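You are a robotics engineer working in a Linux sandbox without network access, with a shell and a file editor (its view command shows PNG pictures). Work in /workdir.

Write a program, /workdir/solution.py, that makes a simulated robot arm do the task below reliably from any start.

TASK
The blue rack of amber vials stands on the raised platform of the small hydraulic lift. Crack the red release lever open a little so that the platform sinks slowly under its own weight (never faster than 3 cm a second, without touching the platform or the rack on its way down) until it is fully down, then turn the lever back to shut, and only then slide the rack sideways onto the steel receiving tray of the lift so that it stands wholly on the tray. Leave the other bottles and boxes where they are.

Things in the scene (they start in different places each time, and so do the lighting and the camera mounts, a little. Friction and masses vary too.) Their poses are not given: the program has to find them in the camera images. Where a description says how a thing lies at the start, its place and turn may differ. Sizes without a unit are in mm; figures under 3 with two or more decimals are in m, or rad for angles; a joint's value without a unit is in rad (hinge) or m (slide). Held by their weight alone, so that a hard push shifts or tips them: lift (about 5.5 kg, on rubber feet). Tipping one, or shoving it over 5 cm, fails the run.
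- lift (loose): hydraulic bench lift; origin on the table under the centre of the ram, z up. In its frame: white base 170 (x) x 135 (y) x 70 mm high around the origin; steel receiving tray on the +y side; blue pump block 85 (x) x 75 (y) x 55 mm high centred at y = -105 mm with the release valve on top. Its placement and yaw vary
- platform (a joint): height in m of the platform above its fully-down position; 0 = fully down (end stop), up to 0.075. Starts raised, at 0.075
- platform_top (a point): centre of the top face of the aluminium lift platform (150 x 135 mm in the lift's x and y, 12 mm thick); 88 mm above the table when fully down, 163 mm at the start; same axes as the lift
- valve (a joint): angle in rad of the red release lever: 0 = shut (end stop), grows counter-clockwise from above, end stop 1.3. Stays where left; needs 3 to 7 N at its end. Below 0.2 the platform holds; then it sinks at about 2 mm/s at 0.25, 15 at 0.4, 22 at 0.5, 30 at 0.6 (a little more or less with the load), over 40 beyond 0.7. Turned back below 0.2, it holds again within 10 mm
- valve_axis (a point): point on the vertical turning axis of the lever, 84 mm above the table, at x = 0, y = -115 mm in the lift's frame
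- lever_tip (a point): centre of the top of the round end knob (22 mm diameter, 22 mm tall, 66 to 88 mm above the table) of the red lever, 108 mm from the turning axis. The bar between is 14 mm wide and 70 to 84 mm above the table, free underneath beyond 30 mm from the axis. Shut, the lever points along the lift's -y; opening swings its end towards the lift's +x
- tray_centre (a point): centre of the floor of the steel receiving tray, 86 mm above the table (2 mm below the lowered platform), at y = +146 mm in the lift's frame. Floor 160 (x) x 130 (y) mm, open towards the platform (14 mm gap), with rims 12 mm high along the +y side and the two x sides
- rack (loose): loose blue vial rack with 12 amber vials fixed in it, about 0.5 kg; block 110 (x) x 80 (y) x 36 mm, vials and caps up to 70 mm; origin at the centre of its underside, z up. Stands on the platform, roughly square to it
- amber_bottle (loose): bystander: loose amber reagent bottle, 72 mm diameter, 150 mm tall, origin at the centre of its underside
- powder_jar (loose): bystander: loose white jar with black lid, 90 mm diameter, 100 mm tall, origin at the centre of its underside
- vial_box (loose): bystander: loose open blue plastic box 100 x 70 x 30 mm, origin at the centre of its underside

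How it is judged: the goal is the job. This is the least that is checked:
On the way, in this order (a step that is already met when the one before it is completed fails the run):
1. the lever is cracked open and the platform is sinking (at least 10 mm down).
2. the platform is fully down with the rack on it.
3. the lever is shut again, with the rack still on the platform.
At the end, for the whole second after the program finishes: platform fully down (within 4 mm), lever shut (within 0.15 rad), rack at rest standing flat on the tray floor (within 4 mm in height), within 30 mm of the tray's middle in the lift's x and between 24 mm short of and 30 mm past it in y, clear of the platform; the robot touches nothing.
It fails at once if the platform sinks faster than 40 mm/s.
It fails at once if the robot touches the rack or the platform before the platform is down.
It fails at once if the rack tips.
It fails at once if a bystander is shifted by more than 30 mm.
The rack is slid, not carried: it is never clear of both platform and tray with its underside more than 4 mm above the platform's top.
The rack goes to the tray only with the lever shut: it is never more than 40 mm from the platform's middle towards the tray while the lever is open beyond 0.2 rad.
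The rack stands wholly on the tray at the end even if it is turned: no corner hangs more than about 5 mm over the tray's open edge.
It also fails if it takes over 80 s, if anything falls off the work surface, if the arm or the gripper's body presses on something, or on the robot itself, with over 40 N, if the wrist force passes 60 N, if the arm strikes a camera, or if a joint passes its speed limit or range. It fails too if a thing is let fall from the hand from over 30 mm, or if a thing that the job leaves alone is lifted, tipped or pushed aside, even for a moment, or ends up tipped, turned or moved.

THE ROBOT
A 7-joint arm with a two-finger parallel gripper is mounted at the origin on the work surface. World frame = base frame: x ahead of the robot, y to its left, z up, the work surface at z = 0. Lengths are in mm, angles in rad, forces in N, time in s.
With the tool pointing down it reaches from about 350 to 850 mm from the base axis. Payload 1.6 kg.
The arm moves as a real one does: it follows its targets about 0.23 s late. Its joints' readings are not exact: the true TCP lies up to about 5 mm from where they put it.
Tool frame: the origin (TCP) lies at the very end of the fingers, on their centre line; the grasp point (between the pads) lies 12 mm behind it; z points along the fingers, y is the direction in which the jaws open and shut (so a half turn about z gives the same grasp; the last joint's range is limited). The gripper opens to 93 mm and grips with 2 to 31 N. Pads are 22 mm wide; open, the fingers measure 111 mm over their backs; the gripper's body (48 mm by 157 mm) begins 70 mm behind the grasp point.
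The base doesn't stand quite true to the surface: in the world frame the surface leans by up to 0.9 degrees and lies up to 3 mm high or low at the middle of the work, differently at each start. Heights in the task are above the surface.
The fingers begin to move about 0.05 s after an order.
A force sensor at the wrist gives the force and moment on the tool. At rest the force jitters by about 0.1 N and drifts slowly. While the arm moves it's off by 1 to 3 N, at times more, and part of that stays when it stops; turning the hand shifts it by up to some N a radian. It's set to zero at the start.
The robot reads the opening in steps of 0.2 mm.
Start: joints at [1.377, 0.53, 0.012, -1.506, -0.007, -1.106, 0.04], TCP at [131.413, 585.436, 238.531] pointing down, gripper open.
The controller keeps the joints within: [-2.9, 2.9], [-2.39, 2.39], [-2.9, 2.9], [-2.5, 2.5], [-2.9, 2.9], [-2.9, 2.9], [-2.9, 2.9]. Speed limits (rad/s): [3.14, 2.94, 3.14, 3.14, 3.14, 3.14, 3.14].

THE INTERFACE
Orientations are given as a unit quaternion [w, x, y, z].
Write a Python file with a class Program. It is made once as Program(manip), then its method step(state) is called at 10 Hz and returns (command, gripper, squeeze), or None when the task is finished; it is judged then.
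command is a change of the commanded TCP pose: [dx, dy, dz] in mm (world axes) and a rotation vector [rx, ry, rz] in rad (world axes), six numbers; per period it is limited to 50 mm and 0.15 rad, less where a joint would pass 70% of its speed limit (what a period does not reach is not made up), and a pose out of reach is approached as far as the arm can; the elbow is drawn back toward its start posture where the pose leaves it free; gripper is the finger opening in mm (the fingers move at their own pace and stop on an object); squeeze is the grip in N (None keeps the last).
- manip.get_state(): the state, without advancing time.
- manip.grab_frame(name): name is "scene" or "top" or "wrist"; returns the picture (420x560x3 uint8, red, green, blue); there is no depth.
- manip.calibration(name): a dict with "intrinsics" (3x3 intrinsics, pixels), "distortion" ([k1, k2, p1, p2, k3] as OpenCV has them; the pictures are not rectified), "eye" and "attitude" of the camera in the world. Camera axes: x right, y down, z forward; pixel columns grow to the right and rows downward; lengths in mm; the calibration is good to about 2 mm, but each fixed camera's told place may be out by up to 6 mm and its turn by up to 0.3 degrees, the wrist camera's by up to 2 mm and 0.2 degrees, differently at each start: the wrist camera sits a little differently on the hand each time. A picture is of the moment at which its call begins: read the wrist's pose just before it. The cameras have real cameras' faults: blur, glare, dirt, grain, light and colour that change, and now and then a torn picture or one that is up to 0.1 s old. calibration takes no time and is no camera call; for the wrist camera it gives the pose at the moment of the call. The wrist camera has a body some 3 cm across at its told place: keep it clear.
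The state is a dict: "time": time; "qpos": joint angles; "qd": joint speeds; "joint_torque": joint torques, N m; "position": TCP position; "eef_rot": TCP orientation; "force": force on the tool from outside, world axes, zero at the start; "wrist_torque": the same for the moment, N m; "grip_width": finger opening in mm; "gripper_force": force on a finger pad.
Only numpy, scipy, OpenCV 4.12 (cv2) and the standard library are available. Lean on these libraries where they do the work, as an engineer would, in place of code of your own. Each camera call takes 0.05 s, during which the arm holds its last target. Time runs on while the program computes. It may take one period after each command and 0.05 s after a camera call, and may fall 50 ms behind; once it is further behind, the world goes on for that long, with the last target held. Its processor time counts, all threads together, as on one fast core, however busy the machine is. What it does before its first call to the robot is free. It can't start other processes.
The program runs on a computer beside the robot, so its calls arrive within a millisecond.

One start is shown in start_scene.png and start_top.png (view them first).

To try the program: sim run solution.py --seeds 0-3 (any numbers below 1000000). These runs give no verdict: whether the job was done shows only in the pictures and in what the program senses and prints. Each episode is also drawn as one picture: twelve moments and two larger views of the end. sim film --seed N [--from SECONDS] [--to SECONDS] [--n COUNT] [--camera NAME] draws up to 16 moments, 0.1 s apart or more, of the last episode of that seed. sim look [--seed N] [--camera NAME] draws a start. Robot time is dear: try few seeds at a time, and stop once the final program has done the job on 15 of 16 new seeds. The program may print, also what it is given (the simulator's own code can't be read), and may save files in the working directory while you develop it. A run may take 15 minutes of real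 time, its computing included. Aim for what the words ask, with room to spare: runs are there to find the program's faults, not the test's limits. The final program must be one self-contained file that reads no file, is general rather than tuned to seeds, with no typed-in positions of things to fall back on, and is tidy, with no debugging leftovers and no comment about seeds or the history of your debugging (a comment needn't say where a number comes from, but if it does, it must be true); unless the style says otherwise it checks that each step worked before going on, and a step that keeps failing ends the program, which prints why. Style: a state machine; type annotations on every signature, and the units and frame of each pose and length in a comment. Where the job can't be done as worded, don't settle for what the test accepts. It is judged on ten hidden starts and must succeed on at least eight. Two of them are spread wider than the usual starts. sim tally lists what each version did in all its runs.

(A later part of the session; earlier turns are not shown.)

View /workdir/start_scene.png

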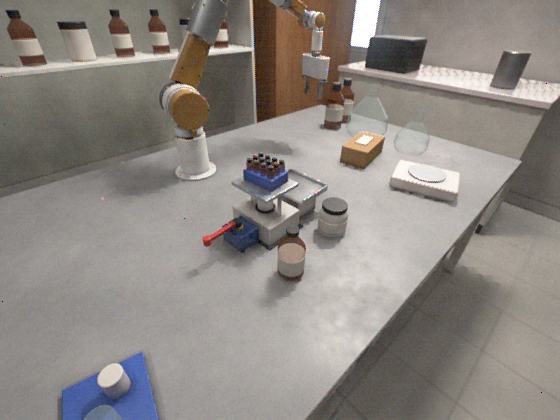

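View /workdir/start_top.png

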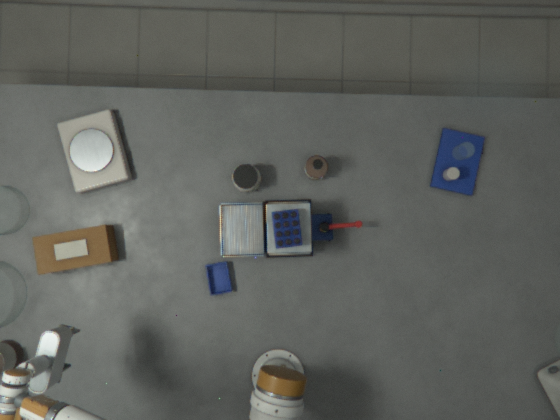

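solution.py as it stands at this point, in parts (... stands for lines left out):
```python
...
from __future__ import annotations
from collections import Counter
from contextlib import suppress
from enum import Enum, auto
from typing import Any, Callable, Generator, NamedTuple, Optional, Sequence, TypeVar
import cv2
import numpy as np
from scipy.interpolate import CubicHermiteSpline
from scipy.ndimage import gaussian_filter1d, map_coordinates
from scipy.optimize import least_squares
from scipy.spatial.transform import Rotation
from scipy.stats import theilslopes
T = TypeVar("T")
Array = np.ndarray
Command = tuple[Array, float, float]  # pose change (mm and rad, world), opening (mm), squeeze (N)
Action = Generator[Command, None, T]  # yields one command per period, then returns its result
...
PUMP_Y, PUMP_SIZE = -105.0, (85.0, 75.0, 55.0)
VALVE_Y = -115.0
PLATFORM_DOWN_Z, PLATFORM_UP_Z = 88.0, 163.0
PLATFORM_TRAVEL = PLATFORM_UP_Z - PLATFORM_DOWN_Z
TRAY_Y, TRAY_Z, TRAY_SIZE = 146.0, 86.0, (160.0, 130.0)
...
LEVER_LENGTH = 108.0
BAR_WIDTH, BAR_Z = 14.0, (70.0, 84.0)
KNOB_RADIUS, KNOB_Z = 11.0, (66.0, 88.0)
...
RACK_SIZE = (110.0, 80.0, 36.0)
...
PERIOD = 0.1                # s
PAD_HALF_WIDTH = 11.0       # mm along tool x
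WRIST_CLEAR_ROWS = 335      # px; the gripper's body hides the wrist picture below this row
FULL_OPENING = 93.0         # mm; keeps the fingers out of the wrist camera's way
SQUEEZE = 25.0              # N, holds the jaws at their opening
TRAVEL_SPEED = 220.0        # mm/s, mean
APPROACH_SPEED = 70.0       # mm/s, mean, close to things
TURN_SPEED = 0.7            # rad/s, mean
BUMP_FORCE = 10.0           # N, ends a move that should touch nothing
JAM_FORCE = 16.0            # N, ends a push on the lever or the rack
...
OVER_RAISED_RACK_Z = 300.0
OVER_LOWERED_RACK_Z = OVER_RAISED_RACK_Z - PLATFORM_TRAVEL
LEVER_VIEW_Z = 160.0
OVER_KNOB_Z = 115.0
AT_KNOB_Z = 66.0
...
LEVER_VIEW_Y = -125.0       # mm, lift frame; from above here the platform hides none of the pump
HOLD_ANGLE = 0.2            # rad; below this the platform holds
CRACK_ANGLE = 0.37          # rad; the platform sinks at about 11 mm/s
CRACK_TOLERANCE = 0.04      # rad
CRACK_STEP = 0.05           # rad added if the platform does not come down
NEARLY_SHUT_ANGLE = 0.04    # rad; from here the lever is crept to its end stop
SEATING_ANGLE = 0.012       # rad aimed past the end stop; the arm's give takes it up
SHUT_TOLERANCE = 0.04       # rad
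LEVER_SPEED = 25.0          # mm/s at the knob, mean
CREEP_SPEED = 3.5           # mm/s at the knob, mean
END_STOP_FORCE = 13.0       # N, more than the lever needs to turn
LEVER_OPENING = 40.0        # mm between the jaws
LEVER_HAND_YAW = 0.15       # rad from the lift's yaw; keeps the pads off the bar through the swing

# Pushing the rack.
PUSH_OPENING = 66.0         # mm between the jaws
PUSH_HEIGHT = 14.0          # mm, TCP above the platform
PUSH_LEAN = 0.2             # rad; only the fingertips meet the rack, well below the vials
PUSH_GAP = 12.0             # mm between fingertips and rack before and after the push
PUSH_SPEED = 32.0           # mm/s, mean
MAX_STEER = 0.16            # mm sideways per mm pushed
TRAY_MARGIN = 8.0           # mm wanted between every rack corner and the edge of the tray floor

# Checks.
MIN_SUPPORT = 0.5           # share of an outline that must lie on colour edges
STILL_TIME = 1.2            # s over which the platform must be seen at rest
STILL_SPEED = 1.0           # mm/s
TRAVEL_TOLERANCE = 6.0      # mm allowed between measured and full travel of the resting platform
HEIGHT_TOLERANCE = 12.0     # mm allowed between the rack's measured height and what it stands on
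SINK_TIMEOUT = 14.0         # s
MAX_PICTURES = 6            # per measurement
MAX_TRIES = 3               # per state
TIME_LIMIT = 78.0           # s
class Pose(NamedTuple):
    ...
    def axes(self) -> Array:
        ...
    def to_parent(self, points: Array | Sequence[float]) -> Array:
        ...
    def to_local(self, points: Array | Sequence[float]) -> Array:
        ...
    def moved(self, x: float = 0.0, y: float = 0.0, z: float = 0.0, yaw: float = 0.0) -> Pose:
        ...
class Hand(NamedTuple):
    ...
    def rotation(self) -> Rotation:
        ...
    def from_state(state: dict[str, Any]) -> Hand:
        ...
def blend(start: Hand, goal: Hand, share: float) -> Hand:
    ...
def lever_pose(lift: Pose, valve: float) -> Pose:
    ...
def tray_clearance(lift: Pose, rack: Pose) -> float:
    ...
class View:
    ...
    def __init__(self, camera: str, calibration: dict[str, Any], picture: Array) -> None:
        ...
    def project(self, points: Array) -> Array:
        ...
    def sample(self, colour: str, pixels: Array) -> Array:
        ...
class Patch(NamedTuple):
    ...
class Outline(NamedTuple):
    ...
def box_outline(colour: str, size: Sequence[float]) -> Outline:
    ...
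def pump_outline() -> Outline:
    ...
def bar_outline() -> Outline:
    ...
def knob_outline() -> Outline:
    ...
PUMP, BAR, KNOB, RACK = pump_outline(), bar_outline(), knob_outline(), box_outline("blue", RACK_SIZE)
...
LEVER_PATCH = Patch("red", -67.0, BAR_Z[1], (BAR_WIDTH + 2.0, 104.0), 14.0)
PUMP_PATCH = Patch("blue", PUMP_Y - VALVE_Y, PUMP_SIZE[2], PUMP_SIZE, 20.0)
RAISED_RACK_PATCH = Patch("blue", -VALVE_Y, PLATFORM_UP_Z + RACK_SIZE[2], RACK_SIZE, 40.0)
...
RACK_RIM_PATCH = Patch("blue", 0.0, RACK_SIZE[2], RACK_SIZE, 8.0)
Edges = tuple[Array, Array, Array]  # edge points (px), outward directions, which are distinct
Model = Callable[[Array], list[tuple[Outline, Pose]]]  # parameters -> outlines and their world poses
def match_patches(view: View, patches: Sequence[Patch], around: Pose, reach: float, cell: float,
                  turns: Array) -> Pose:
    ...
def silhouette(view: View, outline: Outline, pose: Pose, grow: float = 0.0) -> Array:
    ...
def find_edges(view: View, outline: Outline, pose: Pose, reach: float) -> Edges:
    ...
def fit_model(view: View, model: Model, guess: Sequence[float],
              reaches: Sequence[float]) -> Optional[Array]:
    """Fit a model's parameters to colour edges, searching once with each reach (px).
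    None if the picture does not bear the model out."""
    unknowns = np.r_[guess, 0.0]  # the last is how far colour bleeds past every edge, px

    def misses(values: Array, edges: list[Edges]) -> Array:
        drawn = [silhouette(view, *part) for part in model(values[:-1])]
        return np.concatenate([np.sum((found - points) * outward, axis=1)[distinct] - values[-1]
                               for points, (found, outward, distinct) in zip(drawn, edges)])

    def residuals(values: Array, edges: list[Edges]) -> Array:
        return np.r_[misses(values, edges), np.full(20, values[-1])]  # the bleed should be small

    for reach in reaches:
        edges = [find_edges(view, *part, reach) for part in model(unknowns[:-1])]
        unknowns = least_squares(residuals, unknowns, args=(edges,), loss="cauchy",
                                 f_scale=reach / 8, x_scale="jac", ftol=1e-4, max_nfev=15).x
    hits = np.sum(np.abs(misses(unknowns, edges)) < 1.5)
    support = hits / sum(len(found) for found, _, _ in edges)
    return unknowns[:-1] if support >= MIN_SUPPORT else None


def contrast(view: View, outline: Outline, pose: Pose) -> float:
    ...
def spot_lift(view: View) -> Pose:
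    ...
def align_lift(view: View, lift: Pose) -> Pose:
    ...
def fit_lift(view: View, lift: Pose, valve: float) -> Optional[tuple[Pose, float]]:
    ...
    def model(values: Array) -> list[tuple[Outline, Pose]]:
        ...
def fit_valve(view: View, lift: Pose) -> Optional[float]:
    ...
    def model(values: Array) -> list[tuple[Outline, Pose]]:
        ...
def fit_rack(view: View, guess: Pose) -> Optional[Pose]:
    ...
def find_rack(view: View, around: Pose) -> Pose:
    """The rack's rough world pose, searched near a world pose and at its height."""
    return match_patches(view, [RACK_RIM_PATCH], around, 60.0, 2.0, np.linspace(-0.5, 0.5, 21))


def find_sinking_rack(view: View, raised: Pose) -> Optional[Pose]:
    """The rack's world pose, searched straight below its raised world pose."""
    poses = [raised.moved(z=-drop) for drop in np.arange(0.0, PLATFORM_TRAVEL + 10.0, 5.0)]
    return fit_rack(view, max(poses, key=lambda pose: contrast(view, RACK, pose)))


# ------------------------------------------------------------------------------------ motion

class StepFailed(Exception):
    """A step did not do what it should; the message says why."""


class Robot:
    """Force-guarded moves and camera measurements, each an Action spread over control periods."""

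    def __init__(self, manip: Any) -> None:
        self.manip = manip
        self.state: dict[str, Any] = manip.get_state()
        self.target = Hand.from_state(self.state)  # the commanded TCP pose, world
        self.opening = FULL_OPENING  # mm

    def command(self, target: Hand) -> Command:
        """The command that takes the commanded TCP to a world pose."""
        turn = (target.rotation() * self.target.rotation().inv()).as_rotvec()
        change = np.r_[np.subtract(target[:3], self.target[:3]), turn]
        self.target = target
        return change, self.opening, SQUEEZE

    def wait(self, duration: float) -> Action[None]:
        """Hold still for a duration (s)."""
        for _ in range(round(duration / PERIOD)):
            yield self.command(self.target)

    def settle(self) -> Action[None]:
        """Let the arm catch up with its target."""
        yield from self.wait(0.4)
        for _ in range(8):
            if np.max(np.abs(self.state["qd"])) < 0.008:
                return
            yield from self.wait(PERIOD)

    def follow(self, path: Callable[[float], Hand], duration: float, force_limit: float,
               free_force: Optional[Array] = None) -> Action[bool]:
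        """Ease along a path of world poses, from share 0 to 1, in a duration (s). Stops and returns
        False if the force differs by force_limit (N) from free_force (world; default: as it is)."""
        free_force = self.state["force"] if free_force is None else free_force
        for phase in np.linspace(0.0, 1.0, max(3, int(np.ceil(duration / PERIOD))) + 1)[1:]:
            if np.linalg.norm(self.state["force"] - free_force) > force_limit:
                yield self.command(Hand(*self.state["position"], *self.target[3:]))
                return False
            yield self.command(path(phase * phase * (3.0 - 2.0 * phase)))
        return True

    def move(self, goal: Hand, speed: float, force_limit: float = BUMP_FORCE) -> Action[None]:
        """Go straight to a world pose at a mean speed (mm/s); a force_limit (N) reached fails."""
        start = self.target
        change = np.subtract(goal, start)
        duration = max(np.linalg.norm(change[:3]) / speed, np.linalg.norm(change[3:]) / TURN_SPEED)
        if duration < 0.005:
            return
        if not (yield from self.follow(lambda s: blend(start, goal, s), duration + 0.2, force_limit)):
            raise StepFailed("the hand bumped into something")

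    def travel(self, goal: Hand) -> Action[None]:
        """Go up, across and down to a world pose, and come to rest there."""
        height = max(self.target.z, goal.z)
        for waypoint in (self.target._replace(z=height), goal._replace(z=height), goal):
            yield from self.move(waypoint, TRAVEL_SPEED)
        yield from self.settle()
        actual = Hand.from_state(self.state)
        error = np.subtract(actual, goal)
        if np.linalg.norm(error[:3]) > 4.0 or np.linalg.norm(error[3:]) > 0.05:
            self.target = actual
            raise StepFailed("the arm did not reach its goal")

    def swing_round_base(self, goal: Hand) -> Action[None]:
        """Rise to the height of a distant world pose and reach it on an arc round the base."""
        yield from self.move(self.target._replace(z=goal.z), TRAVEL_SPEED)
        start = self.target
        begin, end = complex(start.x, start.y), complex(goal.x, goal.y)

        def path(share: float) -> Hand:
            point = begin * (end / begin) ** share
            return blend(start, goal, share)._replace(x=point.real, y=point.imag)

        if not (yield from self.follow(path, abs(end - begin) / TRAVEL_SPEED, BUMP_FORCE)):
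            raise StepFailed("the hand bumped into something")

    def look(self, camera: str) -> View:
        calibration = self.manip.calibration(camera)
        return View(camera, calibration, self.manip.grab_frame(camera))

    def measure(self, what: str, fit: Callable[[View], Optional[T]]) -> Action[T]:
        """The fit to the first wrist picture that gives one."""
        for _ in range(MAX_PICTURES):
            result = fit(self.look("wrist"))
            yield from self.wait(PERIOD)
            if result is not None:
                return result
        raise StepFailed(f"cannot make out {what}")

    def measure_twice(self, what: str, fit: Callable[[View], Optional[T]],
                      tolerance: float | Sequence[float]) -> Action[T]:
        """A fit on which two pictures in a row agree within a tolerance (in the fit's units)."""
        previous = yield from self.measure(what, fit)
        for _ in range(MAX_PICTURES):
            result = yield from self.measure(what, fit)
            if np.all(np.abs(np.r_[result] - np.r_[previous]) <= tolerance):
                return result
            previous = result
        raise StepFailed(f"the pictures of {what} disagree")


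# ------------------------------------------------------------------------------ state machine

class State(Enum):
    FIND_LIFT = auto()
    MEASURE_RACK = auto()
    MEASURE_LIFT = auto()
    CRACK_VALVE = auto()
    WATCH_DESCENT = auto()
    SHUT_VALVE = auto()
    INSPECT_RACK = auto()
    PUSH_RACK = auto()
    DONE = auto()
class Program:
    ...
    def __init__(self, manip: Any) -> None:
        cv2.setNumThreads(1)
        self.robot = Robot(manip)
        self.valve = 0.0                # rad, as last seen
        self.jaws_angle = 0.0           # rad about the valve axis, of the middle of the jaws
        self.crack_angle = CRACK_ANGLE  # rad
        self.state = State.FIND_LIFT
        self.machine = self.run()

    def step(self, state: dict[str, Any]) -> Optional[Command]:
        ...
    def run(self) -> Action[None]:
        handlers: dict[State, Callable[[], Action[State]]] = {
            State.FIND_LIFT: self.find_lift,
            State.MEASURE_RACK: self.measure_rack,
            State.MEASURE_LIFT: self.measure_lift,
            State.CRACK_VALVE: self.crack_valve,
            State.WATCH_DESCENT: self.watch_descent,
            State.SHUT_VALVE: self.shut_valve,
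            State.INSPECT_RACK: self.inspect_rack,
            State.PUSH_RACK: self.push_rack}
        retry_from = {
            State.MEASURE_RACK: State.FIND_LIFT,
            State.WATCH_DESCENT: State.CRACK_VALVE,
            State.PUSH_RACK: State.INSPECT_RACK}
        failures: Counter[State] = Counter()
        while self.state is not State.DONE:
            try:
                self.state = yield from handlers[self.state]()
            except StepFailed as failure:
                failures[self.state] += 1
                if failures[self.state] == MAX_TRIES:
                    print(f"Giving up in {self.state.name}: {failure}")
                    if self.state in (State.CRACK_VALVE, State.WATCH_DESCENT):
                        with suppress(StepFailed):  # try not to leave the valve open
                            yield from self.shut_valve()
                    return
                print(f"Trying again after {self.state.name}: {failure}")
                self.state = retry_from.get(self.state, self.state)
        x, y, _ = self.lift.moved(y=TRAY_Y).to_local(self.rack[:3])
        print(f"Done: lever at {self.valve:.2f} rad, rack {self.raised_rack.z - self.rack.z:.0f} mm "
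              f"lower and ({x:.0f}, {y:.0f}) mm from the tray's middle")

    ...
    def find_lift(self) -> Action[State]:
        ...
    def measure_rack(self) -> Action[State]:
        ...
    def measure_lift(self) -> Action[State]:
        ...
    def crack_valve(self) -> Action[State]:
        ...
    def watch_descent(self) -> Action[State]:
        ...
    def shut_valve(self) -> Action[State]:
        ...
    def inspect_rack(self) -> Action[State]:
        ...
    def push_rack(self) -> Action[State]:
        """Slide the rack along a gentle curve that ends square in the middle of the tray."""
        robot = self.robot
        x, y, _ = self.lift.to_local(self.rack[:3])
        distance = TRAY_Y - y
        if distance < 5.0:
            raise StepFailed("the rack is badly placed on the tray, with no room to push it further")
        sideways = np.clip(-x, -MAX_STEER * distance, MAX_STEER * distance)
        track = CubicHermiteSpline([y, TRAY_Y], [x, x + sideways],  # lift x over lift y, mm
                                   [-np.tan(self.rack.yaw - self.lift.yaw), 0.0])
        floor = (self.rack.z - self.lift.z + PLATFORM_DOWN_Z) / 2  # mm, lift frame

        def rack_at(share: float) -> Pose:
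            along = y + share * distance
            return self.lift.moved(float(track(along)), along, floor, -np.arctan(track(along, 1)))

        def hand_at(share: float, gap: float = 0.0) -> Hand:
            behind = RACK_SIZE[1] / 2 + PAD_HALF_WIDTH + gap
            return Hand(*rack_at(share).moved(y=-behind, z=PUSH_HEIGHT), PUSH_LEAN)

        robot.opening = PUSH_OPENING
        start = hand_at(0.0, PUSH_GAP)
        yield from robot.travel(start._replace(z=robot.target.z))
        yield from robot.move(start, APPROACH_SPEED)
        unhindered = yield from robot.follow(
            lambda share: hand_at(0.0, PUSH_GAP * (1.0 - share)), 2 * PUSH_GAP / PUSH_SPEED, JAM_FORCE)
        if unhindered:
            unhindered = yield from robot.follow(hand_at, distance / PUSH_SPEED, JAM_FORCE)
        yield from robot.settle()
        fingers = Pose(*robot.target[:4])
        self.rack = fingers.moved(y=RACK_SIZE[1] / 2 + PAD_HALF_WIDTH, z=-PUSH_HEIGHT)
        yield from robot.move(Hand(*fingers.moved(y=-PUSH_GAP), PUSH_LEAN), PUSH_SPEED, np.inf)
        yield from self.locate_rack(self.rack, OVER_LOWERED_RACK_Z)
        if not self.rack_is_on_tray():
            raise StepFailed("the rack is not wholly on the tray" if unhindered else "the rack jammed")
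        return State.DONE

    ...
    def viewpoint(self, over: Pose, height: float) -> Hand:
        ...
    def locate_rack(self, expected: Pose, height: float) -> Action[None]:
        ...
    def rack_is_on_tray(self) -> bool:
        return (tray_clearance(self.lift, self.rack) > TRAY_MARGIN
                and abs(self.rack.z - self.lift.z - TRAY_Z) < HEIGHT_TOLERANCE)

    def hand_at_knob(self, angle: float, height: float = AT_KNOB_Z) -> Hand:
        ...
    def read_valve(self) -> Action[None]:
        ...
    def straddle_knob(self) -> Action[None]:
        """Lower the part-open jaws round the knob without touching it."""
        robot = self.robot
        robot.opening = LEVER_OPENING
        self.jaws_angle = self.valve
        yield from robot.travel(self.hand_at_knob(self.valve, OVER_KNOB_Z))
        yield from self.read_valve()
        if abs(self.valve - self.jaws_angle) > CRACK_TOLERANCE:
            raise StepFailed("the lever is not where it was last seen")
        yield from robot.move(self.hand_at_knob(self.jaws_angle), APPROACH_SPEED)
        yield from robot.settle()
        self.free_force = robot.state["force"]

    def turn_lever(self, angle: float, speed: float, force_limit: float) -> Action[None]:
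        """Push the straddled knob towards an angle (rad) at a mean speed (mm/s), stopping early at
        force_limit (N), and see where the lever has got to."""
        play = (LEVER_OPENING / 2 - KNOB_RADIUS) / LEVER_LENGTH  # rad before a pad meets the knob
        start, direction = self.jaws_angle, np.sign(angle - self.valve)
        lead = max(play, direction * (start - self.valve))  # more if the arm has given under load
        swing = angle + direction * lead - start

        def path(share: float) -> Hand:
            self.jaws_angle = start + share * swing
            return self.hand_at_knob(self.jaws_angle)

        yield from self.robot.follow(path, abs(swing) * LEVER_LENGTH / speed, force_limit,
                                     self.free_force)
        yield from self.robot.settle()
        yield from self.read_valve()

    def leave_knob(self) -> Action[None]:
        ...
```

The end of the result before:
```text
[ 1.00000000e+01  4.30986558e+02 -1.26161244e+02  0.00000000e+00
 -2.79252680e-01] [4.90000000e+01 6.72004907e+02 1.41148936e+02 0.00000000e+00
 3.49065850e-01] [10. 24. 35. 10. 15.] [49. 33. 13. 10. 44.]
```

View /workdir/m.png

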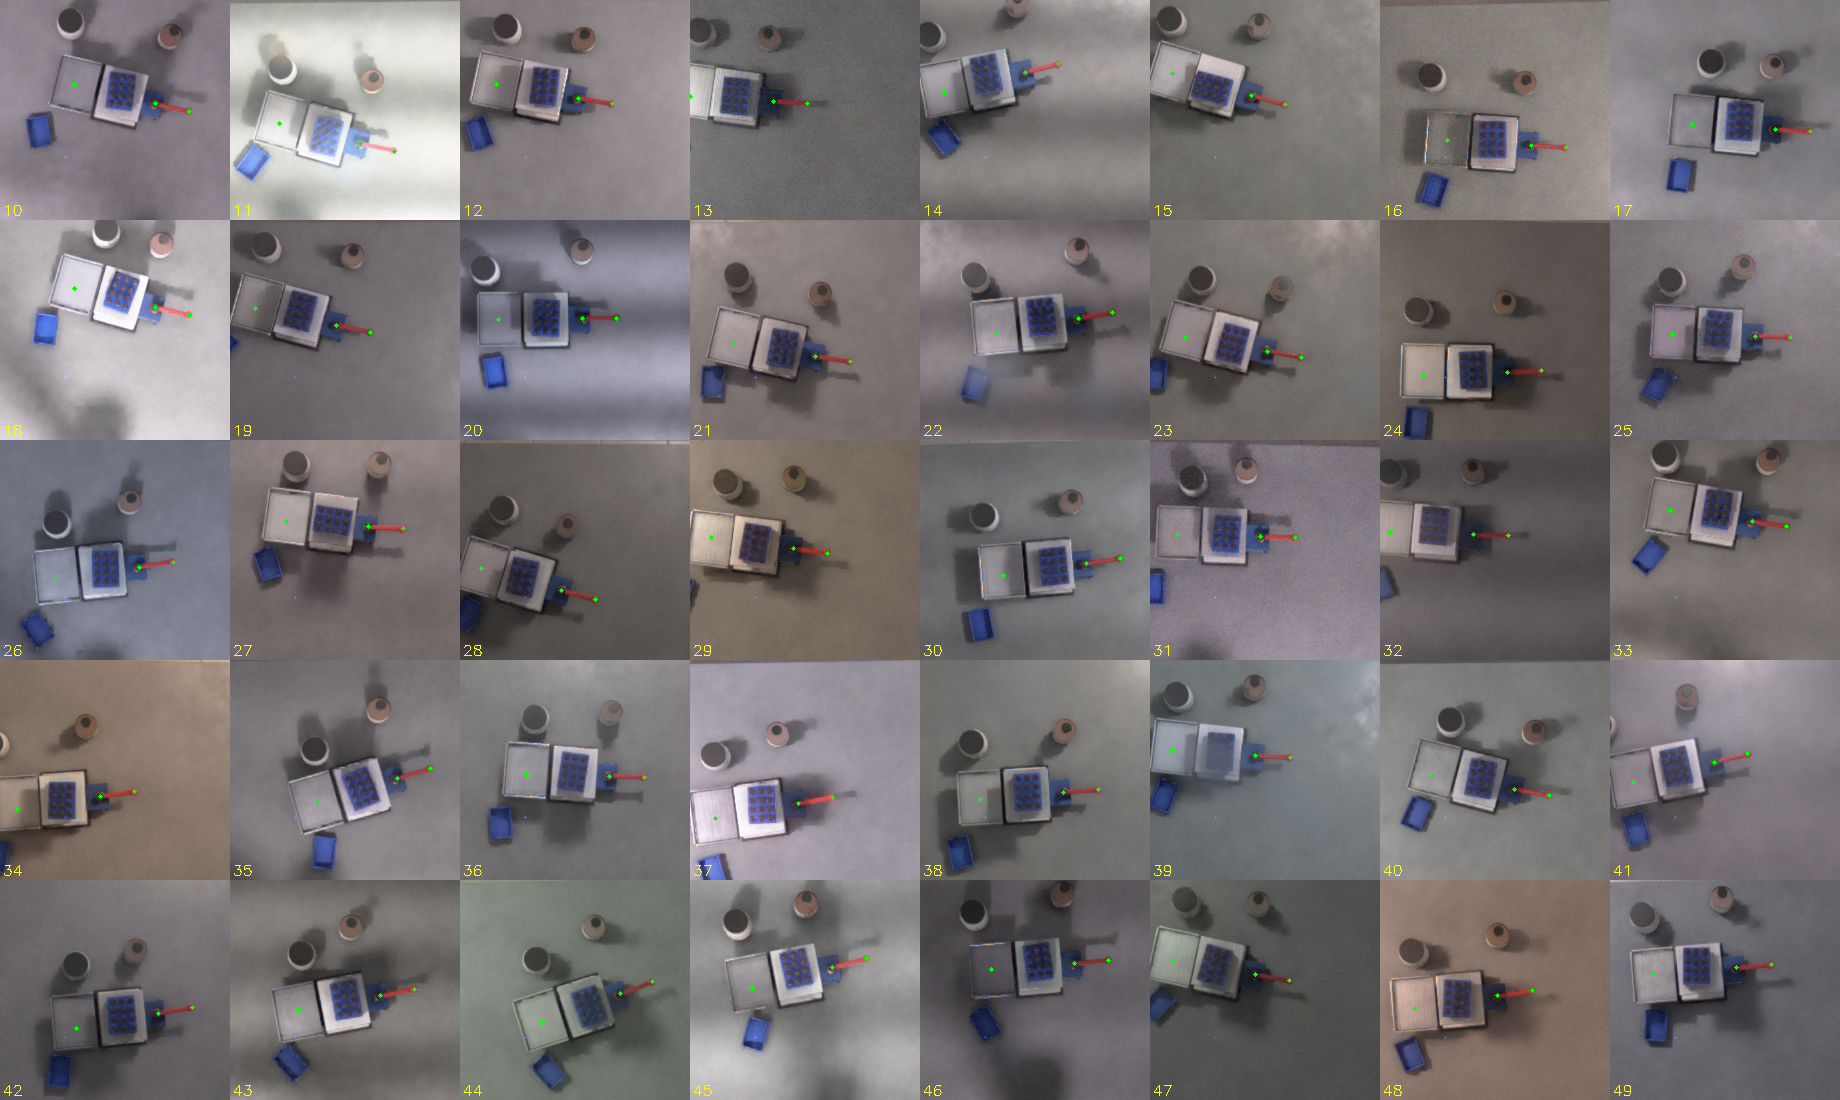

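```bash
cd /workdir; cat > t6.py <<'E'
import pickle,glob,numpy as np,cv2
import solution as S
from solution import *
np.set_printoptions(precision=2,suppress=True,linewidth=220)
ims=[]
for f in ['data/r_499_61.pkl','data/r_624_123.pkl']:
    log,tr,l,r=pickle.load(open(f,'rb'));l=Pose(*l)
    x=log[-1];v=View(*x[:3]);A=np.arange(-.1,.2,.02)
    print(l.to_local(x[3]['position']),x[3]['force']@l.axes(),np.array([contrast(v,BAR,lever_pose(l,a)) for a in A]))
    im=cv2.undistort(x[2],v.intrinsics,v.distortion)[...,::-1].copy()
    p=(BAR,lever_pose(l,0));e,o,d=find_edges(v,*p,12);m=np.sum((e-silhouette(v,*p))*o,1);m[~d]=np.nan;print(m)
    for q in silhouette(v,*p): cv2.circle(im,tuple(np.round(q).astype(int)),1,(0,255,0),-1)
    ims.append(im);S.MIN_SUPPORT=0;print(fit_valve(v,l))
L=dict(x.split() for x in open('looks.txt'))
cv2.imwrite('m.png',np.vstack([np.hstack(ims),np.hstack([cv2.resize(cv2.imread(L[k])[130:235,190+d:330+d],(560,420),interpolation=cv2.INTER_CUBIC) for k,d in (('15',0),('27',30))])]))
E
python3 t6.py
```

View /workdir/m.png

```text
[  -9.54 -224.61   67.98] [ 8.46 -5.06 -3.41] [ 407.05  860.31 1664.23 2954.47 4065.5  4668.34 4260.09 3051.73 1904.62 1155.87  685.76  417.47  228.19   -6.78 -392.35 -681.19]
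[-2.4 -2.6 -2.6 -2.8 -3.  -3.  -2.4 -2.6 -3.  -2.8 -2.8 -2.4 -2.4 -2.  -2.4 -2.2 -2.4 -2.4 -2.6 -2.  -1.6 -1.6 -1.8 -1.8 -1.8 -2.  -2.  -2.  -2.  -1.8 -2.  -2.2 -2.  -2.2 -2.2 -2.2 -2.2 -2.  -2.2 -2.4]
1.3877787807814457e-17
[  -9.27 -225.32   67.67] [ 8.79 -4.76 -3.54] [ 452.72  864.79 1626.15 3029.39 4414.7  4997.68 4567.14 3205.44 1797.28  939.45  459.31  209.28   45.17 -123.77 -422.23 -702.97]
[-1.6 -1.6 -1.8 -2.2 -2.  -2.  -2.  -1.8 -1.8 -2.2 -2.  -2.  -2.  -2.  -2.  -2.  -2.  -2.  -1.8 -2.  -0.8 -0.6 -1.  -1.2 -1.2 -1.2 -1.  -1.2 -1.2 -1.2 -1.2 -1.2 -1.4 -1.4 -1.6 -1.6 -1.8 -1.8 -1.4 -1.8]
-5.688967623106828e-17
```

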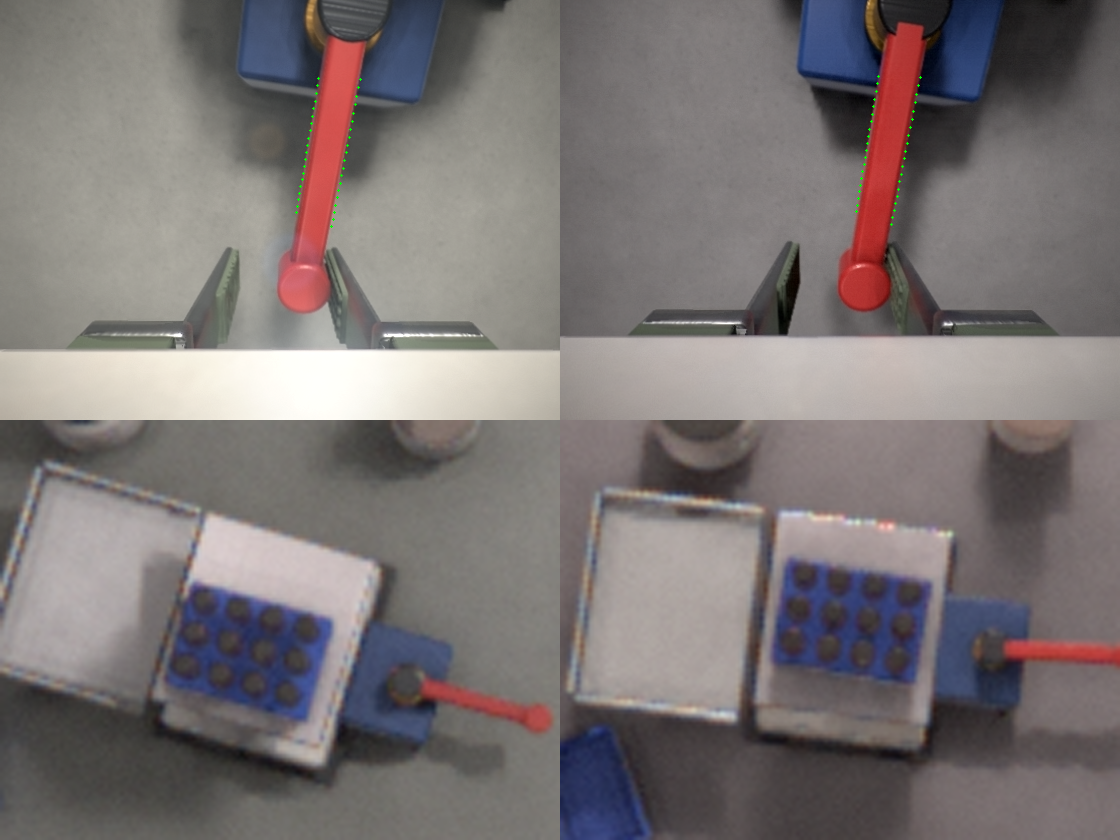

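```bash
cd /workdir; python3 - <<'E'
s=open('solution.py').read()
def rep(a,b):
    global s
    assert s.count(a)==1,a
    s=s.replace(a,b)
rep('''        unknowns = least_squares(residuals, unknowns, args=(edges,), loss="cauchy",
                                 f_scale=reach / 8, x_scale="jac", ftol=1e-4, max_nfev=15).x
''','''        unknowns += least_squares(residuals, np.zeros_like(unknowns), args=(edges,), loss="cauchy",
                                  f_scale=reach / 8, ftol=1e-4, max_nfev=20).x
''')
rep('''    def residuals(values: Array, edges: list[Edges]) -> Array:
''','''    def residuals(change: Array, edges: list[Edges]) -> Array:
        values = unknowns + change
''')
rep('''    """The rack's rough world pose, searched near a world pose and at its height."""
    return match_patches(view, [RACK_RIM_PATCH], around, 60.0, 2.0, np.linspace(-0.5, 0.5, 21))
''','''    """The rack's rough world pose, searched near a world pose and at its height, either way round."""
    turns = np.linspace(-0.5, 0.5, 21)
    return match_patches(view, [RACK_RIM_PATCH], around, 60.0, 2.0, np.r_[turns, turns + np.pi / 2])
''')
rep('''        sideways = np.clip''','''        quarter_turns = round((self.rack.yaw - self.lift.yaw) / (np.pi / 2))
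        face_turn = quarter_turns * np.pi / 2  # rad from the pushing direction to the rack's y
        width, depth = RACK_SIZE[quarter_turns % 2], RACK_SIZE[1 - quarter_turns % 2]  # mm
        behind = depth / 2 + PAD_HALF_WIDTH  # mm from the rack's centre back to the TCP
        sideways = np.clip''')
rep("-np.tan(self.rack.yaw - self.lift.yaw)","-np.tan(self.rack.yaw - face_turn - self.lift.yaw)")
a=s.index("        def rack_at(");b=s.index("        start = hand_at(0.0")
s=s[:a]+'''        def hand_at(share: float, gap: float = 0.0) -> Hand:
            along = y + share * distance
            centre = self.lift.moved(float(track(along)), along, floor, -np.arctan(track(along, 1)))
            return Hand(*centre.moved(y=-behind - gap, z=PUSH_HEIGHT), PUSH_LEAN)

        robot.opening = PUSH_SPREAD * width
'''+s[b:]
rep("fingers.moved(y=RACK_SIZE[1] / 2 + PAD_HALF_WIDTH, z=-PUSH_HEIGHT)","fingers.moved(y=behind, z=-PUSH_HEIGHT, yaw=face_turn)")
rep("PUSH_OPENING = 66.0         # mm between the jaws","PUSH_SPREAD = 0.6           # jaw opening as a share of the pushed face's width")
rep("TRAY_MARGIN = 8.0           # mm wanted between every rack corner and the edge of the tray floor\n","TRAY_MARGIN = 4.0           # mm wanted between every rack corner and the edge of the tray floor\nTRAY_OFFSET = 18.0          # mm allowed between the middles of rack and tray\n")
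rep('''        return (tray_clearance(self.lift, self.rack) > TRAY_MARGIN
                and abs(self.rack.z - self.lift.z - TRAY_Z) < HEIGHT_TOLERANCE)
''','''        """Whether the rack, as last seen, stands well inside the tray."""
        x, y, z = self.lift.moved(y=TRAY_Y, z=TRAY_Z).to_local(self.rack[:3])
        return (tray_clearance(self.lift, self.rack) > TRAY_MARGIN
                and np.hypot(x, y) < TRAY_OFFSET and abs(z) < HEIGHT_TOLERANCE)
''')
rep('''        robot.opening = LEVER_OPENING
''','''        if robot.target.z < self.lift.z + KNOB_Z[1]:
            yield from self.leave_knob()
        robot.opening = LEVER_OPENING
''')
rep('''        yield from self.robot.settle()
        yield from self.read_valve()
''','''        yield from self.robot.settle()
        self.valve = self.jaws_angle - direction * lead  # stands if the lever cannot be seen
        yield from self.read_valve()
''')
rep("# rad, as last seen\n","# rad, as last seen or pushed\n")
rep("        x, y, _ = self.lift.to_local(self.rack[:3])\n","        x, y, _ = self.lift.to_local(self.rack[:3])  # mm, lift frame\n")
open('solution.py','w').write(s)
E
cat > t7.py <<'E'
import pickle,glob,numpy as np,cv2,time,collections
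src=open('solution.py').read().replace("    return unknowns[:-1] if support","    SUP.append(support)\n    return unknowns[:-1] if support");SUP=[];exec(src)
np.set_printoptions(precision=2,suppress=True,linewidth=220)
for f in sorted(glob.glob('data/r_*')):
    log,tr,l,r=pickle.load(open(f,'rb'));l=Pose(*l);out=collections.defaultdict(list);va=[];ang=[]
    for x in log:
        if x[0]!='wrist':continue
        v=View(*x[:3]);n=x[4]
        if n=='MEASURE_RACK': rr=fit_rack(v,find_rack(v,l.moved(z=163)));ang.append(rr.yaw-l.yaw if rr else np.nan)
        elif n=='MEASURE_LIFT': fit_lift(v,l.moved(5,-3,3,.05),0)
        elif 'VALVE' in n: va.append(fit_valve(v,l))
        elif n=='WATCH_DESCENT': find_sinking_rack(v,rr)
        else: fit_rack(v,find_rack(v,l.moved(y=146*(n=='PUSH_RACK'),z=88)))
        out[n].append(SUP[-1])
    print(f,{k[:9]:'%.2f/%.2f'%(min(v),np.median(v)) for k,v in out.items()},np.array(va[-1:],float),np.array(ang))
E
python3 t7.py; cat solution.py dbg_tail.py > dbg.py; for s in 2 15 27 35; do sim run dbg.py --seeds $s | grep -v drops; done
```

```text
data/r_499_61.pkl {'MEASURE_R': '0.76/0.81', 'MEASURE_L': '0.90/0.90', 'CRACK_VAL': '1.00/1.00', 'WATCH_DES': '0.95/0.96', 'SHUT_VALV': '1.00/1.00'} [-0.] [0.04 0.04 0.04]
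data/r_505_-30.pkl {'MEASURE_R': '0.72/0.78', 'MEASURE_L': '0.88/0.96', 'CRACK_VAL': '1.00/1.00', 'WATCH_DES': '0.95/0.99', 'SHUT_VALV': '1.00/1.00', 'INSPECT_R': '0.78/0.78', 'PUSH_RACK': '0.78/0.78'} [0.01] [-0.11 -0.11 -0.11]
data/r_589_-10.pkl {'MEASURE_R': '0.75/0.77', 'MEASURE_L': '0.88/0.88', 'CRACK_VAL': '1.00/1.00', 'WATCH_DES': '0.94/0.96', 'SHUT_VALV': '1.00/1.00', 'INSPECT_R': '0.74/0.75', 'PUSH_RACK': '0.77/0.77'} [-0.] [0.01 0.01 0.02]
data/r_596_-72.pkl {'MEASURE_R': '0.74/0.75', 'MEASURE_L': '0.88/0.89', 'CRACK_VAL': '1.00/1.00', 'WATCH_DES': '0.94/0.97', 'SHUT_VALV': '0.93/0.96', 'INSPECT_R': '0.74/0.75', 'PUSH_RACK': '0.72/0.72'} [0.02] [0.09 0.09 0.09]
data/r_623_-27.pkl {'MEASURE_R': '0.78/0.78', 'MEASURE_L': '0.87/0.88', 'CRACK_VAL': '1.00/1.00', 'WATCH_DES': '0.85/0.90', 'SHUT_VALV': '1.00/1.00', 'INSPECT_R': '0.78/0.78', 'PUSH_RACK': '0.75/0.78'} [-0.] [-0.09 -0.09 -0.09]
data/r_624_123.pkl {'MEASURE_R': '0.72/0.75', 'MEASURE_L': '0.92/0.92', 'CRACK_VAL': '1.00/1.00', 'WATCH_DES': '0.95/0.97', 'SHUT_VALV': '1.00/1.00'} [-0.] [0.12 0.12 0.12]
seed 2: ran (50.7 s, 0.05 s of it while the program computed)
  peaks (forces smoothed over 0.04 s; joint_speed as a share of its limit): {'wrist_N': 10.02, 'joint_speed': 0.23}
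  printed:
    4.0 end FIND_LIFT peakF 1.4 lift [491.597  62.712   0.     -0.175] rack 
    7.1 end MEASURE_RACK peakF 1.1 lift [491.597  62.712   0.     -0.175] rack (array([ -1.678, -11.02 , 161.526]), -0.039)
       t=11.2 valve 0.052 jaws 0.052 w 92.9 F [-0.033 -0.075 -0.038] q7 -1.68
    11.2 end MEASURE_LIFT peakF 1.6 lift [498.957  61.24   -3.587  -0.255] rack (array([ -8.282, -11.549, 165.114]), 0.041)
       t=12.9 valve 0.056 jaws 0.052 w 40.1 F [ 0.067 -0.363  0.085] q7 -1.82
       t=16.4 valve 0.370 jaws 0.453 w 40.1 F [-3.158 -2.824 -0.711] q7 -1.80
       t=16.8 valve 0.371 jaws 0.453 w 40.1 F [-3.181 -2.869 -0.416] q7 -1.80
    18.1 end CRACK_VALVE peakF 7.4 lift [498.957  61.24   -3.587  -0.255] rack (array([ -8.282, -11.549, 165.114]), 0.041)
    23.2 end WATCH_DESCENT peakF 1.6 lift [498.957  61.24   -3.587  -0.255] rack (array([ -7.814, -10.397,  91.066]), 0.04)
       t=26.0 valve 0.372 jaws 0.371 w 40.1 F [ 0.143 -0.123  0.182] q7 -1.80
       t=29.5 valve 0.040 jaws -0.043 w 40.1 F [ 5.171 -6.386 -0.824] q7 -1.84
       t=29.8 valve 0.075 jaws -0.044 w 40.1 F [ 5.001 -6.395 -1.295] q7 -1.84
       t=32.9 valve -0.012 jaws -0.130 w 40.1 F [ 6.313 -6.77  -2.375] q7 -1.86
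       t=33.2 valve -0.003 jaws -0.130 w 40.1 F [ 6.549 -6.882 -2.76 ] q7 -1.86
    34.5 end SHUT_VALVE peakF 10.1 lift [498.957  61.24   -3.587  -0.255] rack (array([ -7.814, -10.397,  91.066]), 0.04)
    37.2 end INSPECT_RACK peakF 1.3 lift [498.957  61.24   -3.587  -0.255] rack (array([ -8.173, -10.793,  90.3  ]), 0.04)
    Done: lever at -0.00 rad, rack 75 mm lower and (-1, -0) mm from the tray's middle
    49.4 end PUSH_RACK peakF 3.9 lift [498.957  61.24   -3.587  -0.255] rack (array([ -0.529, 145.527,  90.587]), 0.001)
seed 2 drawn, picture: /workdir/pics/film_11_2.png
1 run
seed 15: ran (51.68 s, 0.13 s of it while the program computed)
  peaks (forces smoothed over 0.04 s; joint_speed as a share of its limit): {'wrist_N': 9.94, 'joint_speed': 0.19}
  printed:
    4.1 end FIND_LIFT peakF 1.6 lift [625.149 105.709   0.     -0.244] rack 
    7.3 end MEASURE_RACK peakF 0.5 lift [625.149 105.709   0.     -0.244] rack (array([-14.531,   0.139, 162.66 ]), 1.556)
       t=11.4 valve 0.010 jaws 0.010 w 92.9 F [-0.035 -0.217  0.223] q7 -1.44
    11.4 end MEASURE_LIFT peakF 1.5 lift [633.756 101.798  -0.902  -0.281] rack (array([-23.88 ,   0.975, 163.562]), 1.593)
       t=13.1 valve 0.012 jaws 0.010 w 40.1 F [-0.056 -0.067  0.467] q7 -1.60
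       t=16.8 valve 0.370 jaws 0.453 w 40.1 F [-3.462 -2.736 -0.508] q7 -1.58
       t=17.1 valve 0.350 jaws 0.459 w 40.1 F [-3.445 -2.854 -0.86 ] q7 -1.58
       t=17.8 valve 0.370 jaws 0.474 w 40.1 F [-3.431 -2.776 -0.373] q7 -1.58
       t=18.1 valve 0.371 jaws 0.474 w 40.1 F [-3.465 -2.794 -0.273] q7 -1.58
    19.4 end CRACK_VALVE peakF 7.2 lift [633.756 101.798  -0.902  -0.281] rack (array([-23.88 ,   0.975, 163.562]), 1.593)
    25.3 end WATCH_DESCENT peakF 1.4 lift [633.756 101.798  -0.902  -0.281] rack (array([-23.571,   2.208,  89.454]), 1.593)
       t=28.2 valve 0.369 jaws 0.371 w 40.1 F [-0.234  0.207  0.394] q7 -1.59
       t=31.7 valve 0.040 jaws -0.043 w 40.1 F [ 4.821 -6.327 -1.157] q7 -1.61
       t=32.0 valve 0.047 jaws -0.044 w 40.1 F [ 4.702 -6.329 -1.357] q7 -1.61
       t=34.3 valve -0.012 jaws -0.102 w 40.1 F [ 6.035 -7.025 -1.979] q7 -1.61
       t=34.6 valve -0.004 jaws -0.102 w 40.1 F [ 6.207 -7.05  -2.595] q7 -1.61
    35.9 end SHUT_VALVE peakF 9.8 lift [633.756 101.798  -0.902  -0.281] rack (array([-23.571,   2.208,  89.454]), 1.593)
    38.6 end INSPECT_RACK peakF 1.6 lift [633.756 101.798  -0.902  -0.281] rack (array([-23.643,   2.086,  88.897]), 1.591)
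    Done: lever at -0.00 rad, rack 75 mm lower and (-0, 0) mm from the tray's middle
    50.4 end PUSH_RACK peakF 3.4 lift [633.756 101.798  -0.902  -0.281] rack (array([ -0.159, 146.024,  89.047]), 1.57)
seed 15 drawn, picture: /workdir/pics/film_12_15.png
1 run
seed 27: ran (55.71 s, 0.06 s of it while the program computed)
  peaks (forces smoothed over 0.04 s; joint_speed as a share of its limit): {'wrist_N': 11.26, 'joint_speed': 0.21}
  printed:
    4.6 end FIND_LIFT peakF 2.1 lift [631.022 -20.28    0.     -0.07 ] rack 
    7.8 end MEASURE_RACK peakF 0.7 lift [631.022 -20.28    0.     -0.07 ] rack (array([ -1.527,   8.811, 164.082]), 1.483)
       t=11.8 valve 0.054 jaws 0.054 w 92.9 F [-0.115  0.168  0.14 ] q7 -1.76
    11.8 end MEASURE_LIFT peakF 1.4 lift [639.073 -12.202  -0.642  -0.114] rack (array([ -8.995,  -0.211, 164.724]), 1.527)
       t=13.5 valve 0.065 jaws 0.054 w 40.1 F [0.102 0.104 0.073] q7 -1.90
       t=17.0 valve 0.370 jaws 0.453 w 40.1 F [-3.152 -2.862 -0.839] q7 -1.87
       t=17.3 valve 0.386 jaws 0.453 w 40.1 F [-3.004 -2.696 -0.813] q7 -1.87
    18.6 end CRACK_VALVE peakF 6.3 lift [639.073 -12.202  -0.642  -0.114] rack (array([ -8.995,  -0.211, 164.724]), 1.527)
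    26.2 end WATCH_DESCENT peakF 1.6 lift [639.073 -12.202  -0.642  -0.114] rack (array([-7.846,  0.873, 91.75 ]), 1.529)
       t=29.1 valve 0.392 jaws 0.386 w 40.1 F [-0.189  0.073 -0.062] q7 -1.87
       t=32.7 valve 0.040 jaws -0.043 w 40.1 F [ 5.812 -4.109 -1.193] q7 -1.92
       t=33.0 valve 0.085 jaws -0.044 w 40.1 F [ 5.703 -3.463 -1.106] q7 -1.92
       t=36.4 valve -0.012 jaws -0.140 w 40.1 F [ 8.797 -5.436 -3.541] q7 -1.93
       t=36.7 valve -0.002 jaws -0.140 w 40.1 F [ 8.96  -5.422 -3.871] q7 -1.93
    38.1 end SHUT_VALVE peakF 11.2 lift [639.073 -12.202  -0.642  -0.114] rack (array([-7.846,  0.873, 91.75 ]), 1.529)
    42.3 end INSPECT_RACK peakF 1.8 lift [639.073 -12.202  -0.642  -0.114] rack (array([-8.015,  0.514, 89.827]), 1.527)
    Done: lever at -0.00 rad, rack 74 mm lower and (-1, 1) mm from the tray's middle
    54.4 end PUSH_RACK peakF 1.9 lift [639.073 -12.202  -0.642  -0.114] rack (array([ -0.753, 146.592,  90.729]), 1.572)
seed 27 drawn, picture: /workdir/pics/film_13_27.png
1 run
seed 35: ran (52.16 s, 0.11 s of it while the program computed)
  peaks (forces smoothed over 0.04 s; joint_speed as a share of its limit): {'wrist_N': 9.76, 'joint_speed': 0.27}
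  printed:
    4.7 end FIND_LIFT peakF 2.1 lift [ 506.538 -110.259    0.       0.279] rack 
    6.4 end MEASURE_RACK peakF 0.7 lift [ 506.538 -110.259    0.       0.279] rack (array([  2.783,   4.073, 159.794]), 0.083)
       t=10.5 valve -0.002 jaws -0.002 w 92.9 F [-0.035  0.086 -0.017] q7 -2.29
    10.5 end MEASURE_LIFT peakF 1.7 lift [ 510.864 -111.047   -3.288    0.263] rack (array([ -1.254,   6.004, 163.082]), 0.099)
       t=12.2 valve 0.003 jaws -0.002 w 40.1 F [0.193 0.019 0.022] q7 -2.44
       t=15.9 valve 0.370 jaws 0.453 w 40.1 F [-1.573 -3.895 -0.032] q7 -2.38
       t=16.2 valve 0.367 jaws 0.453 w 40.1 F [-1.573 -3.794  0.13 ] q7 -2.38
    17.5 end CRACK_VALVE peakF 7.1 lift [ 510.864 -111.047   -3.288    0.263] rack (array([ -1.254,   6.004, 163.082]), 0.099)
    24.5 end WATCH_DESCENT peakF 1.3 lift [ 510.864 -111.047   -3.288    0.263] rack (array([-0.507,  6.347, 87.676]), 0.099)
       t=27.4 valve 0.369 jaws 0.367 w 40.1 F [-0.033  0.132  0.037] q7 -2.40
       t=30.9 valve 0.040 jaws -0.043 w 40.1 F [ 7.369 -2.574 -1.28 ] q7 -2.45
       t=31.2 valve 0.071 jaws -0.044 w 40.1 F [ 7.266 -2.218 -1.067] q7 -2.45
       t=34.2 valve -0.012 jaws -0.126 w 40.1 F [ 8.952 -2.299 -1.74 ] q7 -2.47
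       t=34.5 valve -0.001 jaws -0.126 w 40.1 F [ 9.245 -2.215 -1.849] q7 -2.47
    35.8 end SHUT_VALVE peakF 9.7 lift [ 510.864 -111.047   -3.288    0.263] rack (array([-0.507,  6.347, 87.676]), 0.099)
    38.5 end INSPECT_RACK peakF 1.5 lift [ 510.864 -111.047   -3.288    0.263] rack (array([-1.032,  6.402, 87.803]), 0.099)
    Done: lever at -0.00 rad, rack 76 mm lower and (-0, -1) mm from the tray's middle
    50.9 end PUSH_RACK peakF 2.1 lift [ 510.864 -111.047   -3.288    0.263] rack (array([ -0.101, 144.995,  87.414]), 0.004)
seed 35 drawn, picture: /workdir/pics/film_14_35.png
1 run
```

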